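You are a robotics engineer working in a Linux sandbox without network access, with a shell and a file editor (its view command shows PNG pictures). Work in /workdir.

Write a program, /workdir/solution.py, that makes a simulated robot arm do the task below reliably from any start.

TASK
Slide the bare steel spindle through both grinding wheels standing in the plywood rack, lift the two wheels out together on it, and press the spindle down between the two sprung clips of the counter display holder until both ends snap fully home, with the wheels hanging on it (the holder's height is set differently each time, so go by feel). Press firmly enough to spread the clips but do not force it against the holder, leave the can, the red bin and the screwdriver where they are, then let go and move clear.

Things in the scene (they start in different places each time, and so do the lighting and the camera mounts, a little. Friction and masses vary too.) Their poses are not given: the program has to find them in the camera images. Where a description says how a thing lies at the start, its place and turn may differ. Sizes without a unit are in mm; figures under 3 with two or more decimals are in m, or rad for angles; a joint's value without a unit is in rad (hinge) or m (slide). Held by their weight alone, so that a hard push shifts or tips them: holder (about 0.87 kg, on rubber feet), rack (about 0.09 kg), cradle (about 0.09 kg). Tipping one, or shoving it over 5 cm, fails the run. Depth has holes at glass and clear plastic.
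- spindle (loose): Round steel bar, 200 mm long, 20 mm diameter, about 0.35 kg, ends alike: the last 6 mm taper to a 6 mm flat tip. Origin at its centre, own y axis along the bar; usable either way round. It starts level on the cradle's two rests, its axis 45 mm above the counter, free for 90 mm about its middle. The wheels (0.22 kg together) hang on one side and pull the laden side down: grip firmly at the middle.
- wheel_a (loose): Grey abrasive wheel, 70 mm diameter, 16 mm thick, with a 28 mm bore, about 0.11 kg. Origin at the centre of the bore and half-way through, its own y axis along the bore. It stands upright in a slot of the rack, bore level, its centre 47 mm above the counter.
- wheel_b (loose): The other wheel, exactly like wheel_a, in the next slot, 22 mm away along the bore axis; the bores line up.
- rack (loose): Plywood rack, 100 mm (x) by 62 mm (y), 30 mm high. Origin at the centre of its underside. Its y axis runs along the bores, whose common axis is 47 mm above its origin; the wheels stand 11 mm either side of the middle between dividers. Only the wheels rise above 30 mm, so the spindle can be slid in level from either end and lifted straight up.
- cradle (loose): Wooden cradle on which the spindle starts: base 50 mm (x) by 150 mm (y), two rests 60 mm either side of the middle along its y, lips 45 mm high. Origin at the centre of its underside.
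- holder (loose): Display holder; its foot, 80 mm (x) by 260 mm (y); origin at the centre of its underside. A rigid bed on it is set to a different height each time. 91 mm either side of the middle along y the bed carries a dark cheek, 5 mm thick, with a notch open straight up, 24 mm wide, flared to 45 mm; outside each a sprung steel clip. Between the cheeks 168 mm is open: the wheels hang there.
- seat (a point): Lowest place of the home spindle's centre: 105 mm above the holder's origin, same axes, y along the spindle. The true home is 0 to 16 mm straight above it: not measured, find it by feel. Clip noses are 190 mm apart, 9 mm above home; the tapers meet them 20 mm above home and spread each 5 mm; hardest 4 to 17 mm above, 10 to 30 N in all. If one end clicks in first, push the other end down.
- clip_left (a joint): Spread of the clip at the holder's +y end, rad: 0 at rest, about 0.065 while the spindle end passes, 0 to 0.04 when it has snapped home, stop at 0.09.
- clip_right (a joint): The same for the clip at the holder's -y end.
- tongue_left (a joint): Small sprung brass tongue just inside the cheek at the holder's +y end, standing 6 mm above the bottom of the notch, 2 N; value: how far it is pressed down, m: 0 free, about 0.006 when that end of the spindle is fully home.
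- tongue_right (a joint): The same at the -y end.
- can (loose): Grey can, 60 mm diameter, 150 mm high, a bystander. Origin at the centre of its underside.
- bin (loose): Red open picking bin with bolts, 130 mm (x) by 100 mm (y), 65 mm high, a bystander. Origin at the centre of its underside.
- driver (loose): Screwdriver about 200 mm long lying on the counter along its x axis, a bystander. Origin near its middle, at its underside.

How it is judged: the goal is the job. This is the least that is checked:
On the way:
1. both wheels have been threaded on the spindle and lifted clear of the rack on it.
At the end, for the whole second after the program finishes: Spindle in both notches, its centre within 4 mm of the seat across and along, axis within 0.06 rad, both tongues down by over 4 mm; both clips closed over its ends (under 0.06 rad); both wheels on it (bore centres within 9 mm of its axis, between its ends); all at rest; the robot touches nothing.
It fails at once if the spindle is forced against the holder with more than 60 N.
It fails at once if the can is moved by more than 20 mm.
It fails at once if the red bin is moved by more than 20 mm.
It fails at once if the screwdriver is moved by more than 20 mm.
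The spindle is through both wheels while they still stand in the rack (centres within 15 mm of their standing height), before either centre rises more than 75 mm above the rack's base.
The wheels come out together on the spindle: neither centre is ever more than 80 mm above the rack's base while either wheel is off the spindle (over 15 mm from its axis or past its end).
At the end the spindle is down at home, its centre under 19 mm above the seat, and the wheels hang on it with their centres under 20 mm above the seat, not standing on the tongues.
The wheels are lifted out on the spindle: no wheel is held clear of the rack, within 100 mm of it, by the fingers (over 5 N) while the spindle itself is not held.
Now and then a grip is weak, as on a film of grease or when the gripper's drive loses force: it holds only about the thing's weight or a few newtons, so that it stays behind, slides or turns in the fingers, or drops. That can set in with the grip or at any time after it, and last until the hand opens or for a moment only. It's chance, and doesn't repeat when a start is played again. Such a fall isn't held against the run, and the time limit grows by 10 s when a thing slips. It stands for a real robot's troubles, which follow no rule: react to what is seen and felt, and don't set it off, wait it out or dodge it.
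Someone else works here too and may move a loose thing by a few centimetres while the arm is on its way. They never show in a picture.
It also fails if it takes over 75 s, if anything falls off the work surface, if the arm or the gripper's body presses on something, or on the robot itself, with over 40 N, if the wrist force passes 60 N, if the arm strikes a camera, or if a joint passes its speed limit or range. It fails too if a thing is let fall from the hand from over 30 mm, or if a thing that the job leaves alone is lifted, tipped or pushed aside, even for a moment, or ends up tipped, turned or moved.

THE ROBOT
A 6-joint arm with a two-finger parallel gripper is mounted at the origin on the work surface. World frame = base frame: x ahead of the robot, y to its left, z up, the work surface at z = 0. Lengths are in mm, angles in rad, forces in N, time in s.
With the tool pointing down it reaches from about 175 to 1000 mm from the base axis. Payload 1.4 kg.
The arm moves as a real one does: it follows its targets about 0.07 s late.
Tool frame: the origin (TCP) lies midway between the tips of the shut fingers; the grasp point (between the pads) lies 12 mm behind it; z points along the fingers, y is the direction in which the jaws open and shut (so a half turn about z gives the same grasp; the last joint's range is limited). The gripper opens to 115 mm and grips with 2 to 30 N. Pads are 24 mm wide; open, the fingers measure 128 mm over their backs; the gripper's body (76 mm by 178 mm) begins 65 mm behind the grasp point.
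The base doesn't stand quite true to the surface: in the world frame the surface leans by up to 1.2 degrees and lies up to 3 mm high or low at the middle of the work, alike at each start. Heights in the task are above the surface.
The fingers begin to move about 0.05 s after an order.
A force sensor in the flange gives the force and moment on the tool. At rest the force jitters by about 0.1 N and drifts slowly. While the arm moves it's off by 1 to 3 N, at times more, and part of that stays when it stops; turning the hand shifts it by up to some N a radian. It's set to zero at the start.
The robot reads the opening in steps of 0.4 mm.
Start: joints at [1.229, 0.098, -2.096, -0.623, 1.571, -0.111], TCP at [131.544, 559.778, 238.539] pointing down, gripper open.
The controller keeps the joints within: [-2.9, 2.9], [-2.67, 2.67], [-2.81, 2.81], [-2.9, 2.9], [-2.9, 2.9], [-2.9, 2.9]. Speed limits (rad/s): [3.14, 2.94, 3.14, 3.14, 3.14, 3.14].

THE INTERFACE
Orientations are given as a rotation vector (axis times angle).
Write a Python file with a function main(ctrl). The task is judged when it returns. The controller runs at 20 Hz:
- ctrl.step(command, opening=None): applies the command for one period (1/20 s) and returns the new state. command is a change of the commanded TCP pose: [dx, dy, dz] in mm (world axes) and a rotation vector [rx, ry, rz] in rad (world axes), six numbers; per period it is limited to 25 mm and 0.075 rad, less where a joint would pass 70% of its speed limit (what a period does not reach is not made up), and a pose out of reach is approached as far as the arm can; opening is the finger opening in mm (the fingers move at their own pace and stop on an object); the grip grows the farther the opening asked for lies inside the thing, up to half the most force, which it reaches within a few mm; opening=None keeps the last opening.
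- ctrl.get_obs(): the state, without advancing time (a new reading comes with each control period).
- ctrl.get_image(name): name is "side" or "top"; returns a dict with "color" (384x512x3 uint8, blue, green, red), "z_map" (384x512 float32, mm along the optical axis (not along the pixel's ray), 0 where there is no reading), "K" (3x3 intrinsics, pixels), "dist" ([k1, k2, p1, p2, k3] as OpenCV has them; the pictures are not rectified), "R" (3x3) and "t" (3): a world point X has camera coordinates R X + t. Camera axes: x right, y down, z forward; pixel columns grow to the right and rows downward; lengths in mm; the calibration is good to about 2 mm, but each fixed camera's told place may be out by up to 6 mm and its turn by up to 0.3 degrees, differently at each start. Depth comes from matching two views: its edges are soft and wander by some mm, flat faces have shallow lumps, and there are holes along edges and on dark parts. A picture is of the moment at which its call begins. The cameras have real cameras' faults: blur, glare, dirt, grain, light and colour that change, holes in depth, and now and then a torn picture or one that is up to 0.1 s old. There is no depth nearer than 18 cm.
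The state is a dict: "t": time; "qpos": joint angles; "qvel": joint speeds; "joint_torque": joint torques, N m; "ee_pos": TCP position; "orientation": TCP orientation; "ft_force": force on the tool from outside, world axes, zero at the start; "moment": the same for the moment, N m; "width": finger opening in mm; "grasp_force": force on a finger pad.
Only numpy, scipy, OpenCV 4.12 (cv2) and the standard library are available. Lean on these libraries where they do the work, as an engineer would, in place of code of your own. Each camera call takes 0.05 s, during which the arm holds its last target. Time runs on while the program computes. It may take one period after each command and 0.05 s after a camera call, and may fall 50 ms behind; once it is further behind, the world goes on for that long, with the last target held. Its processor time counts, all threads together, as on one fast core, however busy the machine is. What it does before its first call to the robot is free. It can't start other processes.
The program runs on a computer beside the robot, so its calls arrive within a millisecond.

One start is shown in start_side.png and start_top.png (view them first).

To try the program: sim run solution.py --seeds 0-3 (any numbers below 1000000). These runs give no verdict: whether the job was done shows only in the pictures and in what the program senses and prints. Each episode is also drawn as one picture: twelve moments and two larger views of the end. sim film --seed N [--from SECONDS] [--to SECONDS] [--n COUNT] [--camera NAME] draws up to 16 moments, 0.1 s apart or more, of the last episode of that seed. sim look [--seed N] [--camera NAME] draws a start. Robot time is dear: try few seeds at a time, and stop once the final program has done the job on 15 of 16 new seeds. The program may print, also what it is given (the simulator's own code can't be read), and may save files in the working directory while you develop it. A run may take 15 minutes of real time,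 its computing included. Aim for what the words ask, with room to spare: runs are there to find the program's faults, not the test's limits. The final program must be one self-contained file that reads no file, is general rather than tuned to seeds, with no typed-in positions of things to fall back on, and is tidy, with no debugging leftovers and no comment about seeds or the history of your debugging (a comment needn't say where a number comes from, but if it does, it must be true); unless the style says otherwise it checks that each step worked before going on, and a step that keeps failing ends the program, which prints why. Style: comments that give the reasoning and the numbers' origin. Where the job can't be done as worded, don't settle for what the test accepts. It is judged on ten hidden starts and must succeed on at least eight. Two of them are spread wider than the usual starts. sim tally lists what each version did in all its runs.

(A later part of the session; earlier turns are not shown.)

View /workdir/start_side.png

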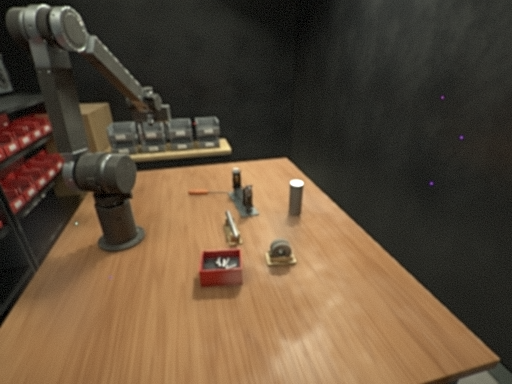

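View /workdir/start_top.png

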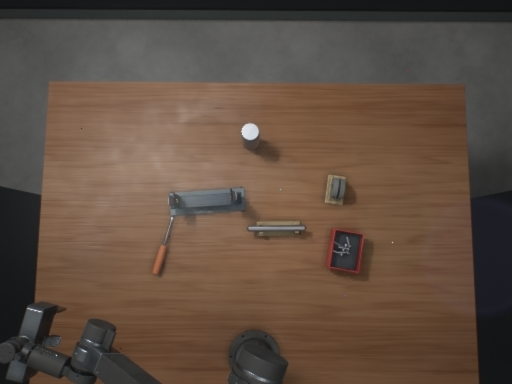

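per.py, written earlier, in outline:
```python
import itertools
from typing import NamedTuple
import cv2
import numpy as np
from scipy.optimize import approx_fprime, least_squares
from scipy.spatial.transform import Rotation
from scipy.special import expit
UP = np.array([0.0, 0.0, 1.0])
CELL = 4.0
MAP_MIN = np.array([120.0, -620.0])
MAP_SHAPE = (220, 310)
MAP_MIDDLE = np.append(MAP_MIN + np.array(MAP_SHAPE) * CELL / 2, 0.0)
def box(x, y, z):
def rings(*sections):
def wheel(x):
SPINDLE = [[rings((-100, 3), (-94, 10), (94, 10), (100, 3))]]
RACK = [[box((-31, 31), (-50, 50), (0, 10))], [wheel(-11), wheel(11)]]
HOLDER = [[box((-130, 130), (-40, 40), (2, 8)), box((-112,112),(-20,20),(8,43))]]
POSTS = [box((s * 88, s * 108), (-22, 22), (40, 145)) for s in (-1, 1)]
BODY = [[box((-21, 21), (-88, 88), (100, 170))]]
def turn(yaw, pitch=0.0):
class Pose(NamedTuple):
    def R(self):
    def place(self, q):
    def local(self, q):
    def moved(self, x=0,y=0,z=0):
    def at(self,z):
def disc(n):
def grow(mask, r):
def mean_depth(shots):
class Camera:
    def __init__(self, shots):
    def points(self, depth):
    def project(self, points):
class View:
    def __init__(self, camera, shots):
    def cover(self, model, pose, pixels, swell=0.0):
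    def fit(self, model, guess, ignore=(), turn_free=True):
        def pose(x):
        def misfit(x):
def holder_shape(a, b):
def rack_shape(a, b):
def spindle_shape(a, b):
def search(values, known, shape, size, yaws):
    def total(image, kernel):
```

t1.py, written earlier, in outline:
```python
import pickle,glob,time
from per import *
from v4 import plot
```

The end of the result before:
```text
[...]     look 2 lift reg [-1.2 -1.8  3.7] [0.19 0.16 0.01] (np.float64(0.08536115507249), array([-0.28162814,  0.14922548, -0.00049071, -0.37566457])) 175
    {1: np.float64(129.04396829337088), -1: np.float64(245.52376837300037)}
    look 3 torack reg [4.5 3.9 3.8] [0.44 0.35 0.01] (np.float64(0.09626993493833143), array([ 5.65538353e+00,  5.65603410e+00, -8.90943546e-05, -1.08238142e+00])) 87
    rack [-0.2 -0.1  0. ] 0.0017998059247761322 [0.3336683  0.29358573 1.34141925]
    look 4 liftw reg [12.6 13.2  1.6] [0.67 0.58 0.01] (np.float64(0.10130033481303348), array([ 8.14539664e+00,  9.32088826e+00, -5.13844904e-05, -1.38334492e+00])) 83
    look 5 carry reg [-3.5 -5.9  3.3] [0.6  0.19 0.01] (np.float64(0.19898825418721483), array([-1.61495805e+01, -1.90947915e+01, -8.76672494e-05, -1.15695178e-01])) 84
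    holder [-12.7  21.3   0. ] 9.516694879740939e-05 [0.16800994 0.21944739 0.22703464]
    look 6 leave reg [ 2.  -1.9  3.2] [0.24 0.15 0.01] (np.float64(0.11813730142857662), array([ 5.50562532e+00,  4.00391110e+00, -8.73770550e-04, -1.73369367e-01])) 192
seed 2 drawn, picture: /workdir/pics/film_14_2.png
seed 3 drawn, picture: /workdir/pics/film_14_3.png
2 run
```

```bash
cd /workdir; cat > t2.py <<'E'
import pickle,sys,__main__
from per import *
from t1 import draw
class U(pickle.Unpickler):
    def find_class(s,m,n):
        return globals()[n] if n in('Pose','Camera') else super().find_class(m,n)
L=lambda f:U(open(f,'rb')).load()
if __name__=='__main__':
  rows=[]
  for ID in (28986,54984):
    cam,st,H,Rk,S=L(f'data/e2_{ID}_cam.pk');r1=[];r2=[]
    for k in (0,2,3,4,5):
        sh,h,_=L(f'data/e2_{ID}_{k}.pk');v=View(cam,sh);o=(cam.project(h.p[None]+[0,0,80])[0]-[55,55]).astype(int)
        col=np.mean([i['color'] for i in sh],0)[o[1]:o[1]+110,o[0]:o[0]+110];im=cv2.resize(np.clip(col/np.percentile(col,99)*255,0,255).astype(np.uint8),None,fx=4,fy=4,interpolation=cv2.INTER_CUBIC)
        draw(im,cam,BODY,h.p-12*UP,h.R,4,o,(0,255,0));draw(im,cam,SPINDLE,h.p,h.R,4,o,(0,0,255));r1.append(im)
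        r2.append(cv2.cvtColor(cv2.resize(((v.grey[o[1]:o[1]+110,o[0]:o[0]+110]+.2)*180).astype(np.uint8),None,fx=4,fy=4,interpolation=cv2.INTER_CUBIC),8))
        print([np.round(np.nanmedian((lambda P:P[(abs(P[:,0])<13)&(abs(P[:,1])>40)&(abs(P[:,1])<76)&(abs(P[:,2]-158)<14),2])(h.local(View(cam,[x]).points.reshape(-1,3))))-158,1) for x in sh])
    rows+=[np.hstack(r1),np.hstack(r2)]
  cv2.imwrite('a.png',np.vstack(rows))
E
python3 t2.py; python3 - <<'E'
from t2 import *
np.set_printoptions(precision=2,suppress=True,linewidth=200)
log,bed=L('data/e2_28986_log.pk')
last=None
for i,(tag,o,T,h,y) in enumerate(log):
    if tag in('close','press','thread','poke') and i%2==0 or tag!=last or (i+1<len(log) and log[i+1][0]!=tag) or tag in('lift','liftw') and i%4==0: print(tag,round(o['t'],2),T[2].round(1),h-T,o['ft_force'],o['moment'].round(3)*100,round(o['width'],1),round(o['grasp_force'],1))
    last=tag
E
```

View /workdir/a.png

View /workdir/pics/film_14_2.png

```text
[np.float64(-0.8), np.float64(0.4), np.float64(-0.2), np.float64(0.6)]
[np.float64(0.2), np.float64(0.4), np.float64(-0.0), np.float64(-0.7)]
[np.float64(-1.0), np.float64(-0.7), np.float64(-0.3), np.float64(0.5)]
[np.float64(-0.3), np.float64(-0.2), np.float64(0.8), np.float64(-0.3)]
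[np.float64(-0.2), np.float64(0.3), np.float64(1.3), np.float64(1.4)]
[np.float64(-0.5), np.float64(0.0), np.float64(0.5), np.float64(1.0)]
[np.float64(1.0), np.float64(-0.5), np.float64(-0.1), np.float64(0.1)]
[np.float64(-1.2), np.float64(-0.6), np.float64(0.2), np.float64(-0.4)]
[np.float64(-0.8), np.float64(-0.4), np.float64(-0.4), np.float64(0.0)]
[np.float64(1.0), np.float64(1.5), np.float64(1.8), np.float64(2.1)]
hover 1.76 256.7 [-0.18  0.45  0.04] [ 0.38 -0.49 -0.13] [1.3 1.2 0.3] 114.9 0.0
hover 6.01 110.0 [-0.28  0.47  0.11] [-0.41 -0.41  0.15] [ 0.3  0.3 -0.3] 69.9 0.0
down 6.31 113.9 [0.3  0.03 2.55] [-0.35 -0.16 -0.25] [ 1.6  0.8 -0. ] 69.9 0.0
down 7.16 45.0 [-0.12  0.07  0.1 ] [-0.36 -0.47  0.35] [ 0.1 -0.6  0. ] 69.9 0.0
close 7.46 45.0 [ 0.69 -0.29  1.87] [-0.6   0.01  0.13] [ 1.  -0.2 -1.5] 69.9 0.0
close 7.56 45.0 [ 0.69 -0.29  1.87] [-0.77 -0.49  0.08] [ 1.  -1.  -0.8] 60.1 0.0
close 7.66 45.0 [ 0.69 -0.29  1.87] [-0.43 -0.18  0.1 ] [ 0.9 -0.3 -1.1] 45.0 0.0
close 7.76 45.0 [ 0.68 -0.29  1.87] [-0.77 -0.67 -0.1 ] [ 0.7 -0.8 -1.6] 29.1 0.0
close 7.86 45.0 [ 0.64 -0.28  1.84] [-1.22 -0.32 -0.92] [ 3.5  5.3 -0.3] 19.7 15.0
close 7.96 45.0 [ 0.66 -0.29  1.84] [-0.4  -0.41 -1.25] [ 2.2  2.5 -1.1] 19.7 15.0
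close 8.06 45.0 [ 0.66 -0.29  1.84] [-0.68 -0.54 -1.26] [ 1.9  2.5 -1.6] 19.7 15.0
close 8.16 45.0 [ 0.66 -0.29  1.84] [-0.5   0.03 -1.47] [ 2.1  2.2 -0.5] 19.7 15.0
close 8.21 45.0 [ 0.66 -0.29  1.84] [-0.65 -0.37 -1.58] [ 1.2  1.7 -1.1] 19.7 15.0
lift 8.26 45.9 [ 0.66 -0.29  0.92] [-0.39 -0.42 -1.7 ] [ 0.7 -1.8 -0.7] 19.7 15.0
lift 8.46 63.1 [-1.07  0.38 -9.03] [ 0.87 -0.81 -5.08] [ 2.4  0.4 -0.4] 19.7 15.0
lift 8.66 87.6 [ 0.04 -0.27 -6.76] [ 0.34 -0.25 -4.33] [ 1.8 -0.6 -1.3] 19.7 15.0
lift 8.86 100.0 [ 0.47 -0.37  1.28] [-0.54 -0.54 -3.  ] [ 2.3  1.3 -0.7] 19.7 15.0
lift 9.06 100.0 [-0.25  0.09  0.72] [-0.2  -0.75 -3.5 ] [ 2.2 -0.7 -1.3] 19.7 15.0
lift 9.51 112.3 [ -1.94   0.9  -11.18] [-0.48 -1.39 -5.41] [ 3.2 -0.4 -0.6] 19.7 15.0
lift 9.71 144.0 [ -0.96   0.52 -13.04] [ 1.   -1.67 -4.14] [ 2.6 -0.6 -1.4] 19.7 15.0
lift 9.91 175.6 [-0.07  0.19 -8.87] [-0.11 -1.48 -3.59] [ 2.8  0.3 -0.5] 19.7 15.0
lift 10.11 190.0 [ 0.81 -0.16  0.81] [-0.08 -0.92 -3.42] [ 3.3  0.5 -1.2] 19.7 15.0
torack 10.16 190.0 [ 0.81 -0.84  2.77] [-0.24 -0.56 -3.16] [ 0.9 -0.4 -0.6] 19.7 15.0
torack 14.71 47.0 [-1.11 -0.82 -0.05] [ 0.39  0.19 -4.12] [0.9 3.8 0.1] 19.7 15.0
thread 14.76 47.0 [-0.42 -0.34  0.63] [ 0.05 -0.08 -3.85] [2.3 0.3 0.2] 19.7 15.0
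thread 14.86 47.0 [0.58 0.83 1.52] [-0.25  0.27 -3.65] [ 4.  -0.5 -0.2] 19.7 15.0
thread 14.96 47.0 [0.89 1.62 1.32] [-0.34  0.   -3.69] [ 3.4  0.1 -0.3] 19.7 15.0
thread 15.06 47.0 [0.54 1.75 0.29] [-0.27  0.17 -3.6 ] [ 2.5 -0.1  0.7] 19.7 15.0
thread 15.16 47.0 [ 0.18  1.76 -0.19] [-0.45  0.54 -3.7 ] [1.9 0.3 0.3] 19.7 15.0
thread 15.26 47.0 [0.29 2.02 0.12] [-0.31  0.47 -3.94] [2.2 1.  0.2] 19.7 15.0
thread 15.36 47.0 [0.5  2.34 0.5 ] [-0.09  0.73 -3.26] [1.6 0.2 0.6] 19.7 15.0
thread 15.46 47.0 [0.54 2.56 0.58] [-0.14  0.34 -3.51] [1.8 0.  1.2] 19.7 15.0
thread 15.56 47.0 [0.52 2.72 0.52] [-0.61  0.1  -3.61] [1.9 0.2 0.3] 19.7 15.0
thread 15.66 47.0 [0.52 2.88 0.48] [ 0.22  0.27 -3.84] [1.7 0.3 0.9] 19.7 15.0
thread 15.76 47.0 [0.55 3.03 0.49] [ 0.04  0.89 -3.37] [1.9 0.  0.5] 19.7 15.0
thread 15.86 47.0 [0.59 3.13 0.5 ] [-0.    0.28 -3.25] [ 1.1 -0.2  0.8] 19.7 15.0
thread 15.96 47.0 [0.6  3.2  0.51] [ 0.76  0.32 -3.1 ] [1.2 0.4 0.5] 19.7 15.0
thread 16.06 47.0 [0.61 3.24 0.51] [ 0.1   0.43 -3.4 ] [ 1.7 -0.4 -0.3] 19.7 15.0
thread 16.16 47.0 [0.61 3.25 0.51] [-0.22  0.17 -3.98] [ 2.1 -0.2 -0.6] 19.7 15.0
thread 16.26 47.0 [0.61 3.23 0.51] [ 0.13  0.07 -4.39] [1.8 0.5 0.1] 19.7 15.0
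thread 16.36 47.0 [0.6  3.18 0.5 ] [ 0.34  0.12 -3.57] [ 1.1  0.8 -0.4] 19.7 15.0
thread 16.46 47.0 [0.59 3.09 0.51] [-0.17  0.14 -4.13] [ 1.5 -0.1  0. ] 19.7 15.0
thread 16.56 47.0 [0.57 2.98 0.5 ] [ 0.07 -0.17 -3.51] [ 0.8 -0.9  0.7] 19.7 15.0
thread 16.66 47.0 [0.54 2.83 0.5 ] [ 0.65  0.22 -4.01] [1.5 0.5 0.5] 19.7 15.0
thread 16.76 47.0 [0.51 2.65 0.5 ] [-0.61 -0.64 -3.69] [ 1.3  0.2 -0.7] 19.7 15.0
thread 16.86 47.0 [0.47 2.43 0.5 ] [-0.25 -0.38 -3.7 ] [ 2.  -0.2 -0.2] 19.7 15.0
thread 16.96 47.0 [0.43 2.19 0.5 ] [ 0.16  0.37 -3.82] [0.9 0.7 0.3] 19.7 15.0
thread 17.06 47.0 [0.37 1.91 0.49] [ 0.48  0.11 -3.75] [1.7 0.  0.2] 19.7 15.0
thread 17.16 47.0 [0.32 1.59 0.5 ] [-0.52 -0.01 -3.6 ] [0.9 0.2 0.4] 19.7 15.0
thread 17.26 47.0 [0.26 1.25 0.49] [ 0.07  0.22 -3.7 ] [1.  0.5 0.4] 19.7 15.0
thread 17.36 47.0 [0.19 0.87 0.49] [-0.24  0.41 -3.36] [0.7 0.4 0.2] 19.7 15.0
thread 17.46 47.0 [0.12 0.46 0.48] [ 0.19 -0.01 -4.26] [ 0.8  1.6 -0.2] 19.7 15.0
thread 17.56 47.0 [0.05 0.11 0.48] [ 0.23  0.08 -3.68] [ 1.1  1.7 -0. ] 19.7 15.0
thread 17.66 47.0 [0.06 0.1  0.49] [ 0.17  0.   -4.24] [1.6 0.6 0.1] 19.7 15.0
thread 17.76 47.0 [0.06 0.1  0.49] [ 0.75  0.33 -3.75] [1.7 1.3 0.3] 19.7 15.0
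liftw 17.81 47.4 [0.06 0.1  0.1 ] [ 0.25  0.13 -3.98] [ 2.3  0.3 -0.1] 19.7 15.0
liftw 17.96 52.5 [ 0.01  0.05 -3.16] [-0.09 -0.23 -4.53] [ 2.3  0.2 -0.3] 19.7 15.0
liftw 18.16 65.7 [-0.46 -0.3  -5.23] [ 0.87 -0.59 -6.36] [9.2 0.2 0. ] 19.7 15.0
liftw 18.36 81.3 [ 0.36 -0.1  -4.06] [ 0.1  -0.28 -5.63] [10.  -2.  -0.4] 19.7 15.0
liftw 18.56 94.5 [ 0.41 -0.23 -2.6 ] [-0.02  0.24 -6.37] [9.6 0.5 0.6] 19.7 15.0
liftw 18.76 100.0 [ 0.12 -0.31  0.13] [-0.44  0.26 -5.87] [9.8 0.2 0.4] 19.7 15.0
liftw 18.96 100.0 [-0.18 -0.14  0.63] [ 0.11  0.33 -6.1 ] [ 8.9 -0.2  0. ] 19.7 15.0
liftw 19.41 112.7 [ -1.42  -0.59 -11.48] [-0.28 -0.21 -8.62] [11.6 -0.  -1.1] 19.7 15.0
liftw 19.61 146.6 [ -0.19  -0.   -12.5 ] [ 0.23 -1.12 -6.66] [11.  -2.3  0.3] 19.7 15.0
liftw 19.81 182.6 [ 0.55  0.38 -8.42] [ 0.02 -0.02 -6.02] [ 9.1  0.2 -0.1] 19.7 15.0
liftw 20.01 203.9 [ 0.96  0.6  -0.27] [-0.43 -1.11 -5.21] [ 9.2  0.1 -0.3] 19.7 15.0
liftw 20.06 205.0 [1.01 0.62 2.18] [-0.26 -0.15 -4.93] [ 8.9  0.9 -0.7] 19.7 15.0
carry 20.11 205.0 [0.95 1.26 3.61] [-0.1  -0.15 -5.39] [ 9.6 -1.3  0.2] 19.7 15.0
carry 24.16 155.7 [-0.41  0.67 -0.85] [ 0.15  0.01 -5.41] [ 8.9 -1.3 -0.1] 19.7 15.0
press 24.21 155.2 [-0.31  0.63 -0.25] [ 0.13 -0.07 -5.65] [10.1 -0.7 -0.3] 19.7 15.0
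press 24.26 154.7 [-0.17  0.56  0.39] [ 0.46 -0.17 -6.05] [10.2 -1.3  0.4] 19.7 15.0
press 24.36 153.7 [0.24 0.38 1.73] [ 0.25 -0.07 -5.52] [ 9.9 -1.2 -0.4] 19.7 15.0
press 24.46 152.7 [0.48 0.28 2.28] [ 0.47 -0.16 -5.45] [ 9.9 -1.2  0.1] 19.7 15.0
press 24.56 151.7 [0.58 0.25 2.06] [ 0.53 -0.43 -5.36] [10.5 -0.9 -0.2] 19.7 15.0
press 24.66 150.7 [0.65 0.22 1.79] [ 0.26 -0.43 -5.31] [10.6 -1.5 -0.1] 19.7 15.0
press 24.76 149.7 [0.43 0.18 1.47] [-0.2  -0.12 -5.81] [10.3 -0.9 -0.2] 19.7 15.0
press 24.86 148.7 [0.2  0.15 1.25] [-0.05 -0.44 -5.34] [ 9.9 -1.7 -0.7] 19.7 15.0
press 24.96 147.7 [0.13 0.12 1.2 ] [ 0.4  -0.15 -5.85] [10.5 -0.6 -0.4] 19.7 15.0
press 25.06 146.7 [0.12 0.08 1.21] [ 0.02 -0.24 -5.83] [ 9.6 -0.1  0.1] 19.7 15.0
press 25.16 145.7 [0.17 0.05 1.28] [ 0.27 -0.13 -5.42] [ 5.7 -0.5  0.2] 19.7 15.0
press 25.26 144.7 [0.41 0.17 1.52] [ 0.58  2.05 -3.35] [43.1 -3.  -1.9] 19.7 15.0
press 25.36 143.7 [0.88 0.19 2.13] [ 0.22  3.91 -1.13] [75.2 -7.3 -4.8] 19.7 15.0
press 25.46 142.7 [1.3  0.11 2.74] [0.84 5.36 2.06] [101.8 -17.4  -8.3] 19.7 15.0
press 25.56 141.7 [1.79 0.06 3.35] [1.55 5.87 4.69] [118.  -29.3 -13.2] 19.7 15.0
press 25.66 140.7 [2.28 0.03 3.99] [2.39 6.68 6.36] [124.8 -41.9 -19.2] 19.7 15.0
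press 25.76 139.7 [2.67 0.01 4.46] [4.89 5.36 3.81] [108.7 -81.6  -2.2] 19.7 15.0
press 25.86 138.7 [2.49 0.12 4.06] [4.32 4.45 1.14] [ 95.9 -73.   11.6] 19.7 15.0
press 25.96 137.7 [2.6  0.06 3.95] [4.71 4.79 2.94] [ 96.1 -79.1  12.5] 19.7 15.0
press 26.06 136.7 [ 2.89 -0.04  4.3 ] [4.81 5.72 3.54] [105.9 -83.2  14.5] 19.7 15.0
press 26.16 135.7 [ 3.18 -0.12  4.72] [4.83 5.54 4.21] [113.9 -86.6  15.4] 19.7 15.0
press 26.26 134.7 [ 3.48 -0.19  5.1 ] [5.15 5.68 5.04] [118.7 -90.9  18.1] 19.7 15.0
press 26.36 133.7 [ 3.76 -0.24  5.45] [5.34 6.09 5.88] [121.5 -93.8  21.4] 19.7 15.0
press 26.46 132.7 [ 4.07 -0.28  5.82] [5.29 5.76 6.49] [123.5 -97.6  24.8] 19.7 15.1
press 26.56 131.7 [ 4.37 -0.34  6.19] [5.47 5.33 6.94] [ 120.3 -101.6   22.5] 19.7 15.0
press 26.66 130.7 [ 4.37 -0.37  6.21] [5.26 4.77 6.87] [103.2 -96.8  30.3] 19.7 15.1
press 26.76 129.7 [ 4.59 -0.45  6.43] [6.06 5.12 8.45] [ 111.3 -105.7   34.7] 19.7 15.2
press 26.86 128.7 [ 5.02 -0.58  7.02] [ 5.65  5.3  10.06] [ 113.5 -111.6   29.5] 19.7 15.1
press 26.96 127.7 [ 5.33 -0.66  7.48] [ 5.77  6.12 11.21] [ 123.1 -116.3   33.3] 19.7 15.1
press 27.06 126.7 [ 5.65 -0.7   7.92] [6.81 5.85 9.97] [ 114.6 -123.5   36.8] 19.7 15.2
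press 27.16 125.7 [ 4.13 -0.54  6.11] [ 4.91  2.97 -1.  ] [ 59.7 -74.9  33.2] 20.0 15.1
press 27.26 124.7 [ 2.62 -0.24  4.03] [5.41 1.98 6.38] [  34.5 -105.3   30.2] 20.0 15.1
press 27.36 123.7 [ 3.31 -0.39  4.85] [5.8  2.88 6.87] [  51.2 -108.6   29.6] 20.0 15.1
press 27.46 122.7 [ 3.84 -0.5   5.7 ] [5.83 2.73 8.79] [  62.5 -112.3   27.8] 20.0 15.0
press 27.56 121.7 [ 4.48 -0.63  6.52] [ 6.11  3.04 10.7 ] [  76.2 -120.3   27.4] 20.0 15.0
press 27.66 120.7 [ 5.05 -0.74  7.23] [ 6.99  4.37 12.51] [  87.9 -128.9   27.1] 20.0 15.0
press 27.76 119.7 [ 5.61 -0.85  7.91] [ 7.48  5.51 14.15] [  99.5 -138.    25.5] 20.0 14.9
press 27.86 118.7 [ 6.18 -0.97  8.61] [ 8.13  5.87 15.31] [ 109.3 -147.9   26.8] 20.0 15.0
press 27.96 117.7 [ 6.54 -1.05  9.08] [ 8.43  6.39 16.18] [ 114.1 -154.6   24.5] 20.0 14.9
press 28.06 116.7 [ 7.06 -1.15  9.69] [ 8.65  6.73 17.55] [ 124.6 -163.6   26.2] 20.0 15.0
press 28.16 115.7 [ 7.59 -1.24 10.32] [ 9.03  6.87 18.66] [ 130.1 -172.4   26.9] 19.7 15.0
press 28.26 114.7 [ 8.08 -1.38 10.93] [ 9.99  6.47 19.61] [ 116.5 -188.4   32.1] 19.7 15.1
press 28.36 113.7 [ 8.55 -1.51 11.49] [ 9.53  6.6  21.17] [ 115.9 -188.1   33.9] 19.7 15.1
press 28.46 112.7 [ 9.04 -1.61 12.06] [11.25  7.05 21.72] [ 123.3 -209.4   36.5] 19.7 15.1
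press 28.56 111.7 [ 9.42 -1.74 12.52] [11.42  7.14 22.73] [ 122.8 -215.9   37.1] 19.7 15.1
press 28.66 110.7 [ 9.71 -1.79 12.86] [11.8   6.58 23.25] [ 120.8 -218.9   36.2] 19.7 15.1
press 28.76 109.7 [ 9.9  -1.82 13.08] [11.68  7.56 23.85] [ 121.4 -222.5   37.3] 19.7 15.1
press 28.86 108.7 [10.15 -1.88 13.35] [12.21  7.22 24.74] [ 119.2 -229.5   36.9] 19.7 15.1
press 28.96 107.7 [10.51 -1.97 13.77] [11.94  7.31 25.57] [ 120.6 -236.5   36.8] 19.7 15.1
press 29.06 107.7 [10.64 -2.01 13.15] [12.13  7.   25.17] [ 113.6 -235.9   35.2] 19.7 15.1
press 29.16 107.7 [10.62 -2.01 13.04] [12.48  6.51 24.94] [ 107.5 -230.8   34.8] 19.7 15.1
press 29.21 107.7 [10.61 -2.01 13.03] [12.01  6.64 25.06] [ 108.4 -230.5   35.3] 19.7 15.1
open 29.26 107.7 [10.62 -2.01 13.04] [11.68  6.81 25.32] [ 107.8 -230.2   35.3] 19.7 15.1
open 30.81 160.7 [-0.01  0.09 -0.07] [ 0.07 -0.26 -0.17] [ 0.4  0.5 -0.6] 1.5 0.0
poke 30.86 160.3 [-0.01  0.1   0.32] [-0.21 -0.17  0.19] [ 0.1  0.2 -0.7] 0.4 0.0
poke 30.96 159.5 [-0.14  0.19  0.66] [-0.28 -0.34  0.22] [-0.1  0.9 -0.5] 0.4 0.0
poke 31.06 158.7 [-0.12  0.19  0.67] [ 0.37 -0.3   0.04] [ 0.7  0.1 -0.4] 0.4 0.0
poke 31.16 157.9 [-0.11  0.19  0.66] [ 0.12 -0.01  0.12] [0.4 0.3 0.2] 0.4 0.0
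poke 31.26 157.1 [-0.04  0.17  0.78] [ 0.15 -0.19  0.02] [0.5 0.1 0. ] 0.4 0.0
poke 31.36 156.3 [0.01 0.16 0.89] [ 0.23 -0.42  0.14] [ 0.8  0.4 -0.7] 0.4 0.0
poke 31.46 155.5 [0.03 0.15 0.95] [ 0.09 -0.04  0.09] [ 0.2 -0.2 -0.1] 0.4 0.0
poke 31.56 154.7 [0.04 0.16 0.96] [-0.01  0.18  0.07] [0.2 0.5 0.5] 0.4 0.0
poke 31.66 153.9 [0.05 0.16 0.97] [ 0.19 -0.06  0.87] [-0.2 -0.3  0.1] 0.4 0.0
poke 31.76 153.1 [0.05 0.17 0.98] [0.16 0.04 0.09] [ 0.1 -0.   0.2] 0.4 0.0
poke 31.86 152.3 [0.06 0.17 0.98] [0.13 0.43 0.28] [-0.3  0.1  0.6] 0.4 0.0
poke 31.96 151.5 [0.06 0.18 0.99] [-0.03  0.44 -0.24] [-0.3 -0.  -0.1] 0.4 0.0
poke 32.06 150.7 [0.07 0.18 0.99] [-0.16  0.7   0.22] [0.6 0.6 1.4] 0.4 0.0
poke 32.16 149.9 [0.07 0.19 0.99] [0.17 0.33 0.22] [ 0.8 -0.1  0.1] 0.4 0.0
poke 32.26 149.1 [0.07 0.2  0.99] [-0.02  0.23  0.09] [ 1.1 -0.5 -0. ] 0.4 0.0
poke 32.36 148.3 [0.08 0.2  0.99] [0.16 0.05 0.31] [ 0.  -0.2  0.4] 0.4 0.0
poke 32.46 147.5 [0.08 0.21 0.99] [-0.37  0.08  0.31] [ 0.6 -0.2  0.4] 0.4 0.0
poke 32.56 146.7 [0.08 0.21 0.99] [-0.18 -0.16  0.14] [ 0.7 -1.3  0. ] 0.4 0.0
poke 32.66 145.9 [0.08 0.22 0.99] [ 0.11 -0.19  0.43] [ 0.8  0.3 -0.1] 0.4 0.0
poke 32.76 145.1 [0.08 0.23 0.99] [-0.35 -0.09  0.5 ] [ 0.1 -1.1 -0.8] 0.4 0.0
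poke 32.86 144.3 [0.09 0.23 0.99] [-0.16  0.11  0.41] [-0.9 -1.3  0.1] 0.4 0.0
poke 32.96 143.5 [0.09 0.24 0.99] [-0.37 -0.16  0.11] [ 0.4 -0.7 -0.5] 0.4 0.0
poke 33.06 142.7 [0.09 0.25 0.99] [-0.07 -0.33  0.74] [-0.1 -0.5 -0.2] 0.4 0.0
poke 33.16 141.9 [0.09 0.26 0.99] [-0.25 -0.47  0.23] [-0.  -0.3  0.1] 0.4 0.0
poke 33.26 141.1 [0.1  0.26 0.99] [-0.2  -0.12  0.59] [0.6 0.  0.2] 0.4 0.0
poke 33.36 140.3 [0.1  0.27 0.99] [-0.05  0.01  0.07] [-0.3  0.4 -0.6] 0.4 0.0
poke 33.46 139.5 [0.1  0.27 1.  ] [-0.17  0.06  0.46] [0.7 1.5 0.4] 0.4 0.1
poke 33.56 138.7 [0.11 0.28 1.02] [-0.18  0.1   0.59] [ 0.4  5.2 -0. ] 0.4 0.2
poke 33.66 137.9 [0.12 0.27 1.06] [-0.65 -0.04  1.61] [ 2.9 14.9  1.1] 0.4 0.5
poke 33.76 137.1 [0.12 0.29 1.13] [-1.88  0.03  2.38] [13.7 28.4  1.8] 0.4 0.9
poke 33.86 136.3 [0.08 0.34 1.1 ] [-2.22  1.06  2.37] [24.3 31.4  2.1] 0.4 1.0
poke 33.96 135.5 [0.04 0.41 0.99] [-1.81  0.77  2.03] [29.6 31.9  2.6] 0.4 1.0
poke 34.06 134.7 [0.04 0.37 0.94] [-1.34  1.08  2.34] [27.7 32.6  3.4] 0.4 1.0
poke 34.16 133.9 [0.03 0.28 0.94] [-1.81  1.52  1.77] [30.8 32.4  2.9] 0.4 1.0
poke 34.26 133.1 [0.06 0.2  0.97] [-1.37  1.57  2.31] [29.3 31.9  2.7] 0.4 1.1
poke 34.36 132.3 [ 0.09 -0.02  1.07] [-1.77  0.52  2.25] [12.9 29.9  2.8] 0.4 0.9
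poke 34.46 131.5 [ 0.08 -0.16  1.12] [-1.49  0.03  2.28] [ 8.  30.9  1.8] 0.4 1.0
poke 34.56 130.7 [ 0.05 -0.18  1.11] [-2.01  0.38  2.43] [ 6.8 36.5  1.2] 0.4 1.1
poke 34.66 129.9 [ 0.02 -0.15  1.06] [-1.83  0.37  1.86] [ 3.6 29.3  1.7] 0.4 0.9
poke 34.76 129.1 [-0.01 -0.13  1.  ] [-2.08  0.5   1.84] [ 4.4 30.2  2.1] 0.4 0.9
poke 34.86 128.3 [-0.02 -0.12  0.99] [-1.97 -0.05  2.21] [ 5.3 34.7  1.6] 0.4 1.1
poke 34.96 127.5 [-0.02 -0.11  1.  ] [-1.87  0.2   1.94] [ 5.1 30.2  1.9] 0.4 0.9
poke 35.06 126.7 [-0.02 -0.1   0.99] [-2.07 -0.09  1.78] [ 3.9 28.3  1.4] 0.4 0.9
poke 35.16 125.9 [-0.03 -0.1   0.99] [-2.3  -0.13  2.09] [ 5.1 33.2  1.3] 0.4 1.1
poke 35.21 125.5 [-0.02 -0.08  0.99] [-1.72  0.37  1.82] [ 3.2 28.3  1.4] 0.4 0.9
leave 35.26 126.6 [-0.05 -0.06 -0.47] [-0.84 -0.16  1.76] [ 1.1 25.8  1.5] 0.4 0.8
```

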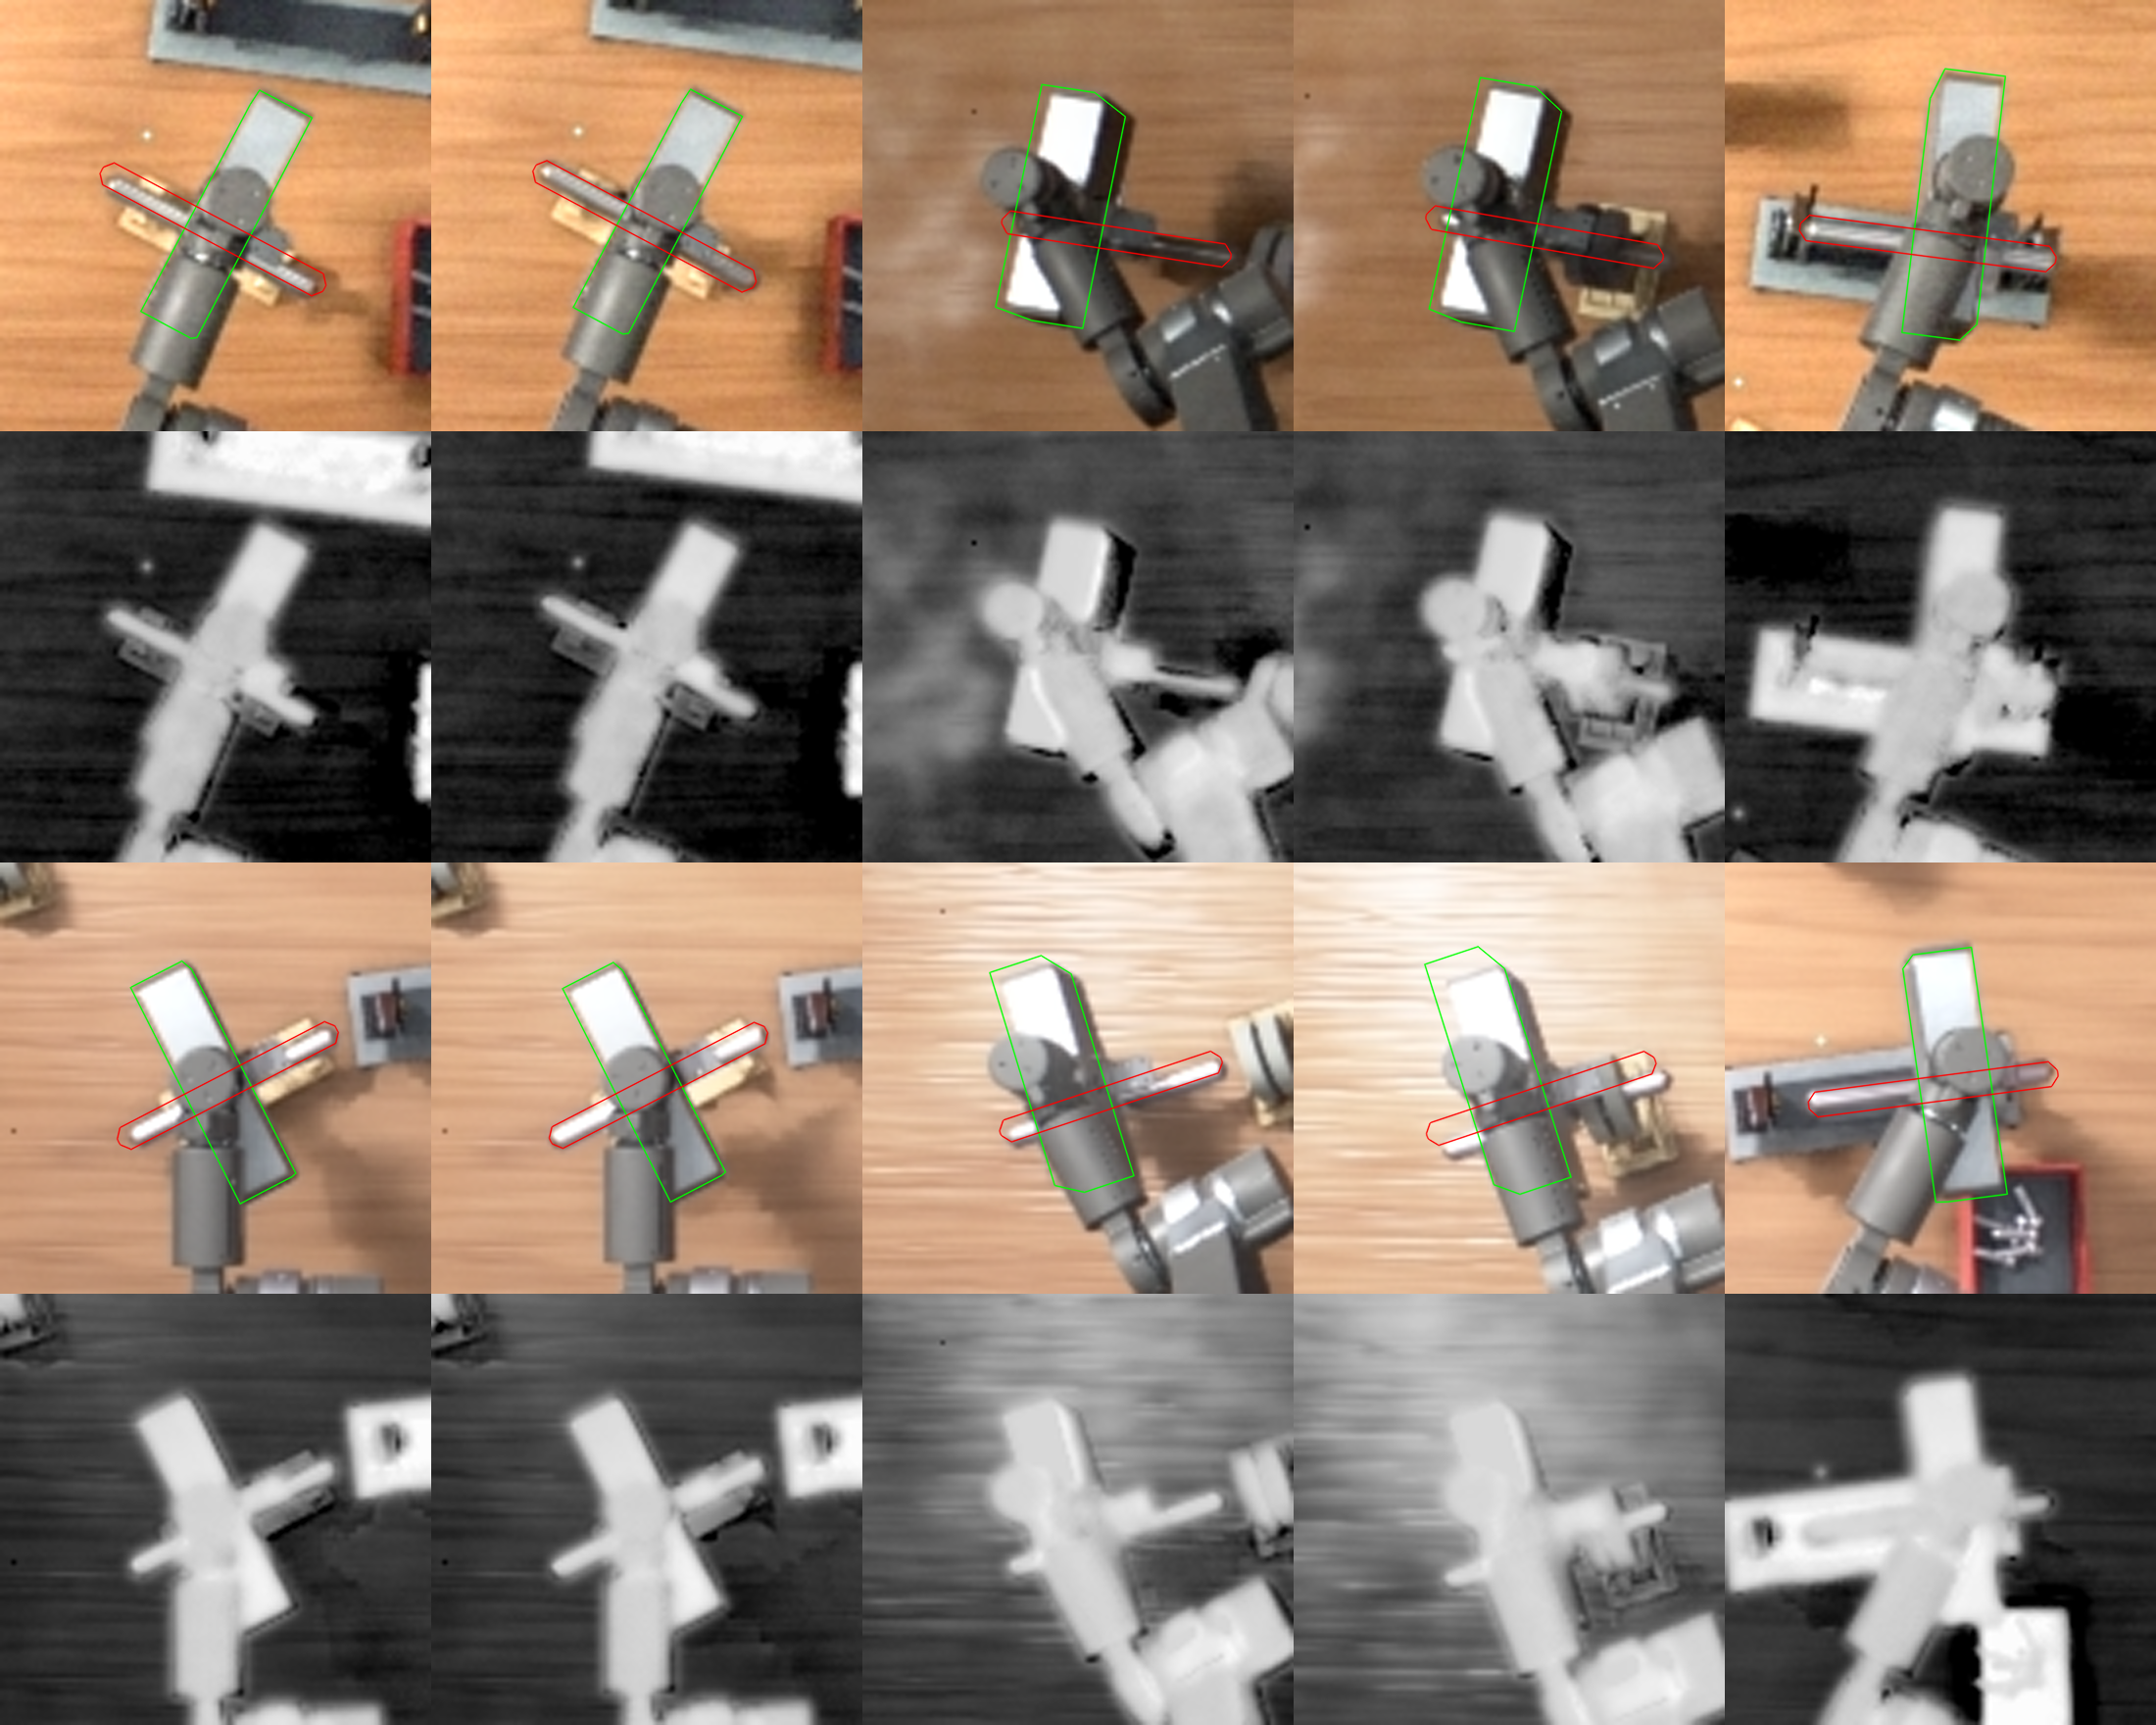

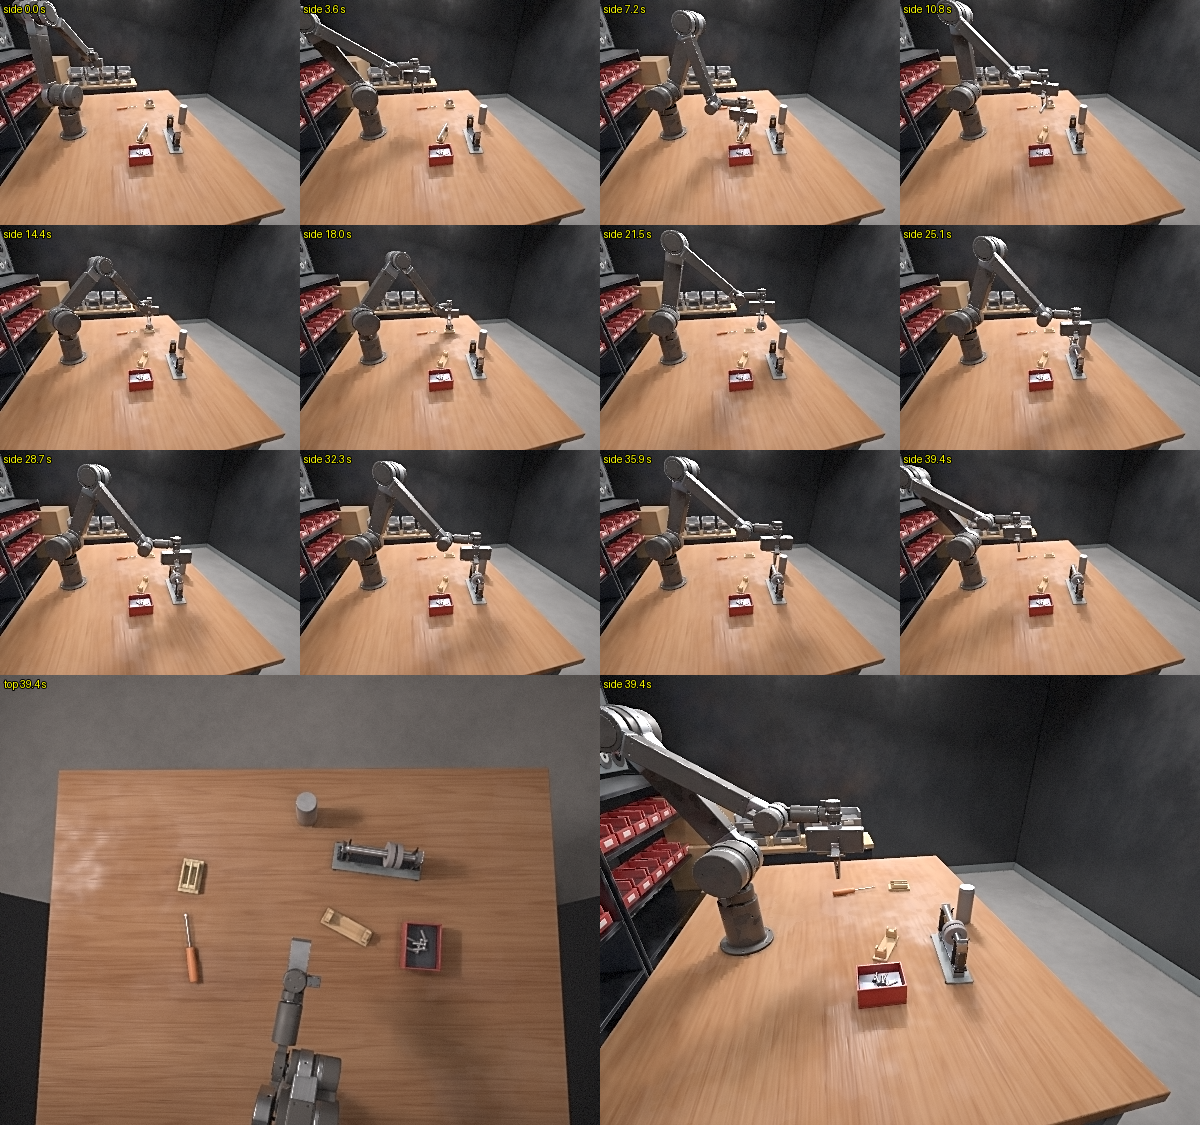

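```bash
cd /workdir; python3 - <<'E'
s=open('e2_tail.py').read()
s=s[:s.index("    H,_=v.fit")]+'''    def look():
        arm.wait(6);sh=[];hs=[]
        for i in range(4): sh.append(ctrl.get_image('top'));arm.o=ctrl.get_obs();hs.append(arm.hand())
        pickle.dump((cam,sh,hs),open(f'data/e3_{ID}_{cnt[0]}.pk','wb'));cnt[0]+=1
    for p,y in (((400,0,205),0.1),((400,0,205),1.5),((600,280,205),0.3),((600,-280,205),-0.3),((330,0,120),0)):
        arm.move(Pose(np.array(p,float),y),op=0);look()
    arm.move(arm.target.at(24));arm.wait(8);f0=arm.o['ft_force'][2]
    while arm.o['ft_force'][2]-f0<5: arm.step(arm.target.moved(z=-.5))
    print('touch',arm.hand().p[2]-12,arm.o['ee_pos'],cam.lean,side.lean)
'''
open('e3.py','w').write(open('per.py').read()+s)
E
sim run e3.py --seeds 3-6 | grep -v peaks; cat > t3.py <<'E'
from t2 import *
import glob
np.set_printoptions(precision=1,suppress=True,linewidth=200)
for f in sorted(glob.glob('data/e3_*')):
    cam,sh,hs=L(f);v=View(cam,sh);h=hs[1]._replace(p=np.mean([x.p for x in hs],0))
    P=h.local(v.points.reshape(-1,3));m=(abs(P[:,0])<13)&(abs(P[:,1])>40)&(abs(P[:,1])<76)&(abs(P[:,2]-158)<14);dz=np.median(P[m,2])-158
    g=h.moved(z=dz-12);b,sd=v.fit(BODY,g,turn_free=False);x=v.dbg[2:]
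    v.grey=np.nan_to_num((v.z>h.p[2]+50)*1.+np.isnan(v.z)*.5);b2,sd2=v.fit(BODY,g,turn_free=False)
    print(f,h.p,'dz %.1f'%dz,(b.p-g.p)[:2],'%.2f %.2f'%(x[0],x[1][3]),'depth',(b2.p-g.p)[:2],'%.2f'%v.dbg[3][3],np.ptp([x.p for x in hs],axis=0))
E
python3 t3.py
```

```text
seed 3: ran (18.48 s, 1.23 s of it while the program computed)
  printed:
    ID 18172
    touch -3.7993762361182313 [ 3.30066170e+02  1.89849304e-01 -3.56674486e+00] [-0.01577499  0.00272645  0.        ] [-0.01543288 -0.00067346  0.        ]
seed 4: ran (18.57 s, 1.27 s of it while the program computed)
  printed:
    ID 27809
    touch -4.1415271247094205 [ 3.30071514e+02  1.33285696e-01 -3.57675131e+00] [-0.01037276  0.00233619  0.        ] [-0.01020356  0.00258994  0.        ]
seed 5: ran (18.44 s, 1.19 s of it while the program computed)
  printed:
    ID 19223
    touch -3.549783783902015 [ 3.30090662e+02  1.27680903e-01 -3.59019037e+00] [-0.01184532  0.00100145  0.        ] [-0.009102   -0.00133997  0.        ]
seed 6: ran (18.35 s, 1.15 s of it while the program computed)
  printed:
    ID 71081
    touch -3.224773424146658 [ 3.30080846e+02  1.58848455e-01 -3.57239108e+00] [-0.01461407 -0.00083024  0.        ] [-0.01250556 -0.00217222  0.        ]
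seed 3 drawn, picture: /workdir/pics/film_18_3.png
seed 4 drawn, picture: /workdir/pics/film_18_4.png
seed 5 drawn, picture: /workdir/pics/film_18_5.png
seed 6 drawn, picture: /workdir/pics/film_18_6.png
4 run
data/e3_18172_0.pk [399.8   0.1 205.4] dz 3.2 [-0.9 -3. ] 0.07 0.22 depth [-0.4 -4.9] 0.27 [0. 0. 0.]
data/e3_18172_1.pk [400.1   0.3 205.6] dz 3.6 [-0.8  1.2] 0.13 -0.29 depth [-4. -3.] 0.80 [0.1 0.  0.2]
data/e3_18172_2.pk [599.6 279.9 205.3] dz 3.0 [3.6 0.3] 0.07 -1.39 depth [-0.7 -5.1] 0.25 [0. 0. 0.]
data/e3_18172_3.pk [ 599.9 -280.   205.3] dz 5.1 [ 3.3 -5.1] 0.14 -1.36 depth [-2.  -5.6] 0.38 [0. 0. 0.]
data/e3_18172_4.pk [330.4   0.1 120.7] dz 3.5 [-1.9 -3.6] 0.08 -0.03 depth [-2.4 -2.8] 0.49 [0.  0.1 0. ]
data/e3_19223_0.pk [399.8   0.1 205.4] dz 1.1 [-0.4  1.2] 0.11 0.28 depth [-0.8 -0.3] 0.70 [0. 0. 0.]
data/e3_19223_1.pk [400.1   0.3 205.6] dz 2.8 [-0.6  1.6] 0.14 0.31 depth [-1.5  0.5] 0.56 [0.1 0.  0.2]
data/e3_19223_2.pk [599.6 279.9 205.3] dz 3.1 [2.  2.1] 0.10 -0.89 depth [-0. -2.] 0.09 [0. 0. 0.]
data/e3_19223_3.pk [ 599.9 -280.   205.3] dz 2.3 [ 0.2 -2. ] 0.12 -0.39 depth [-1.7 -0.2] 0.32 [0. 0. 0.]
data/e3_19223_4.pk [330.4   0.1 120.7] dz 2.1 [-0.9  0.9] 0.08 0.15 depth [-1. -0.] 0.57 [0.  0.1 0. ]
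data/e3_27809_0.pk [399.8   0.1 205.4] dz 2.3 [-2.7  1.9] 0.11 -0.12 depth [-1.4  1. ] 0.18 [0. 0. 0.]
data/e3_27809_1.pk [400.1   0.3 205.6] dz 2.3 [-3.4  2.2] 0.13 -0.26 depth [-1.9  2.5] 0.82 [0.1 0.  0.2]
data/e3_27809_2.pk [599.6 279.9 205.3] dz 3.2 [1.8 4. ] 0.12 -1.52 depth [-2.2 -0.1] 0.37 [0. 0. 0.]
data/e3_27809_3.pk [ 599.9 -280.   205.3] dz 2.8 [-0.1 -0.6] 0.14 -1.34 depth [-4.2  1.4] 0.30 [0. 0. 0.]
data/e3_27809_4.pk [330.4   0.1 120.7] dz 1.9 [-4.4  1.6] 0.08 -0.37 depth [-3.1  0.9] 0.30 [0.  0.1 0. ]
data/e3_71081_0.pk [399.8   0.1 205.4] dz 2.8 [-1.1 -1.6] 0.09 0.09 depth [-1.3 -1.4] 0.28 [0. 0. 0.]
data/e3_71081_1.pk [400.1   0.3 205.6] dz 2.3 [-2.8  1.1] 0.14 -0.22 depth [-0.7 -0.8] 0.39 [0.1 0.  0.2]
data/e3_71081_2.pk [599.6 279.9 205.3] dz 2.1 [0.1 1.3] 0.12 -1.23 depth [-2.7 -1.6] 0.48 [0. 0. 0.]
data/e3_71081_3.pk [ 599.9 -280.   205.3] dz 3.2 [ 2.6 -3.1] 0.16 -1.35 depth [-0.6  0.6] 0.30 [0. 0. 0.]
data/e3_71081_4.pk [330.4   0.1 120.7] dz 2.6 [-1.7 -2.9] 0.10 -0.39 depth [-0.3 -0.3] 0.53 [0.  0.1 0. ]
```

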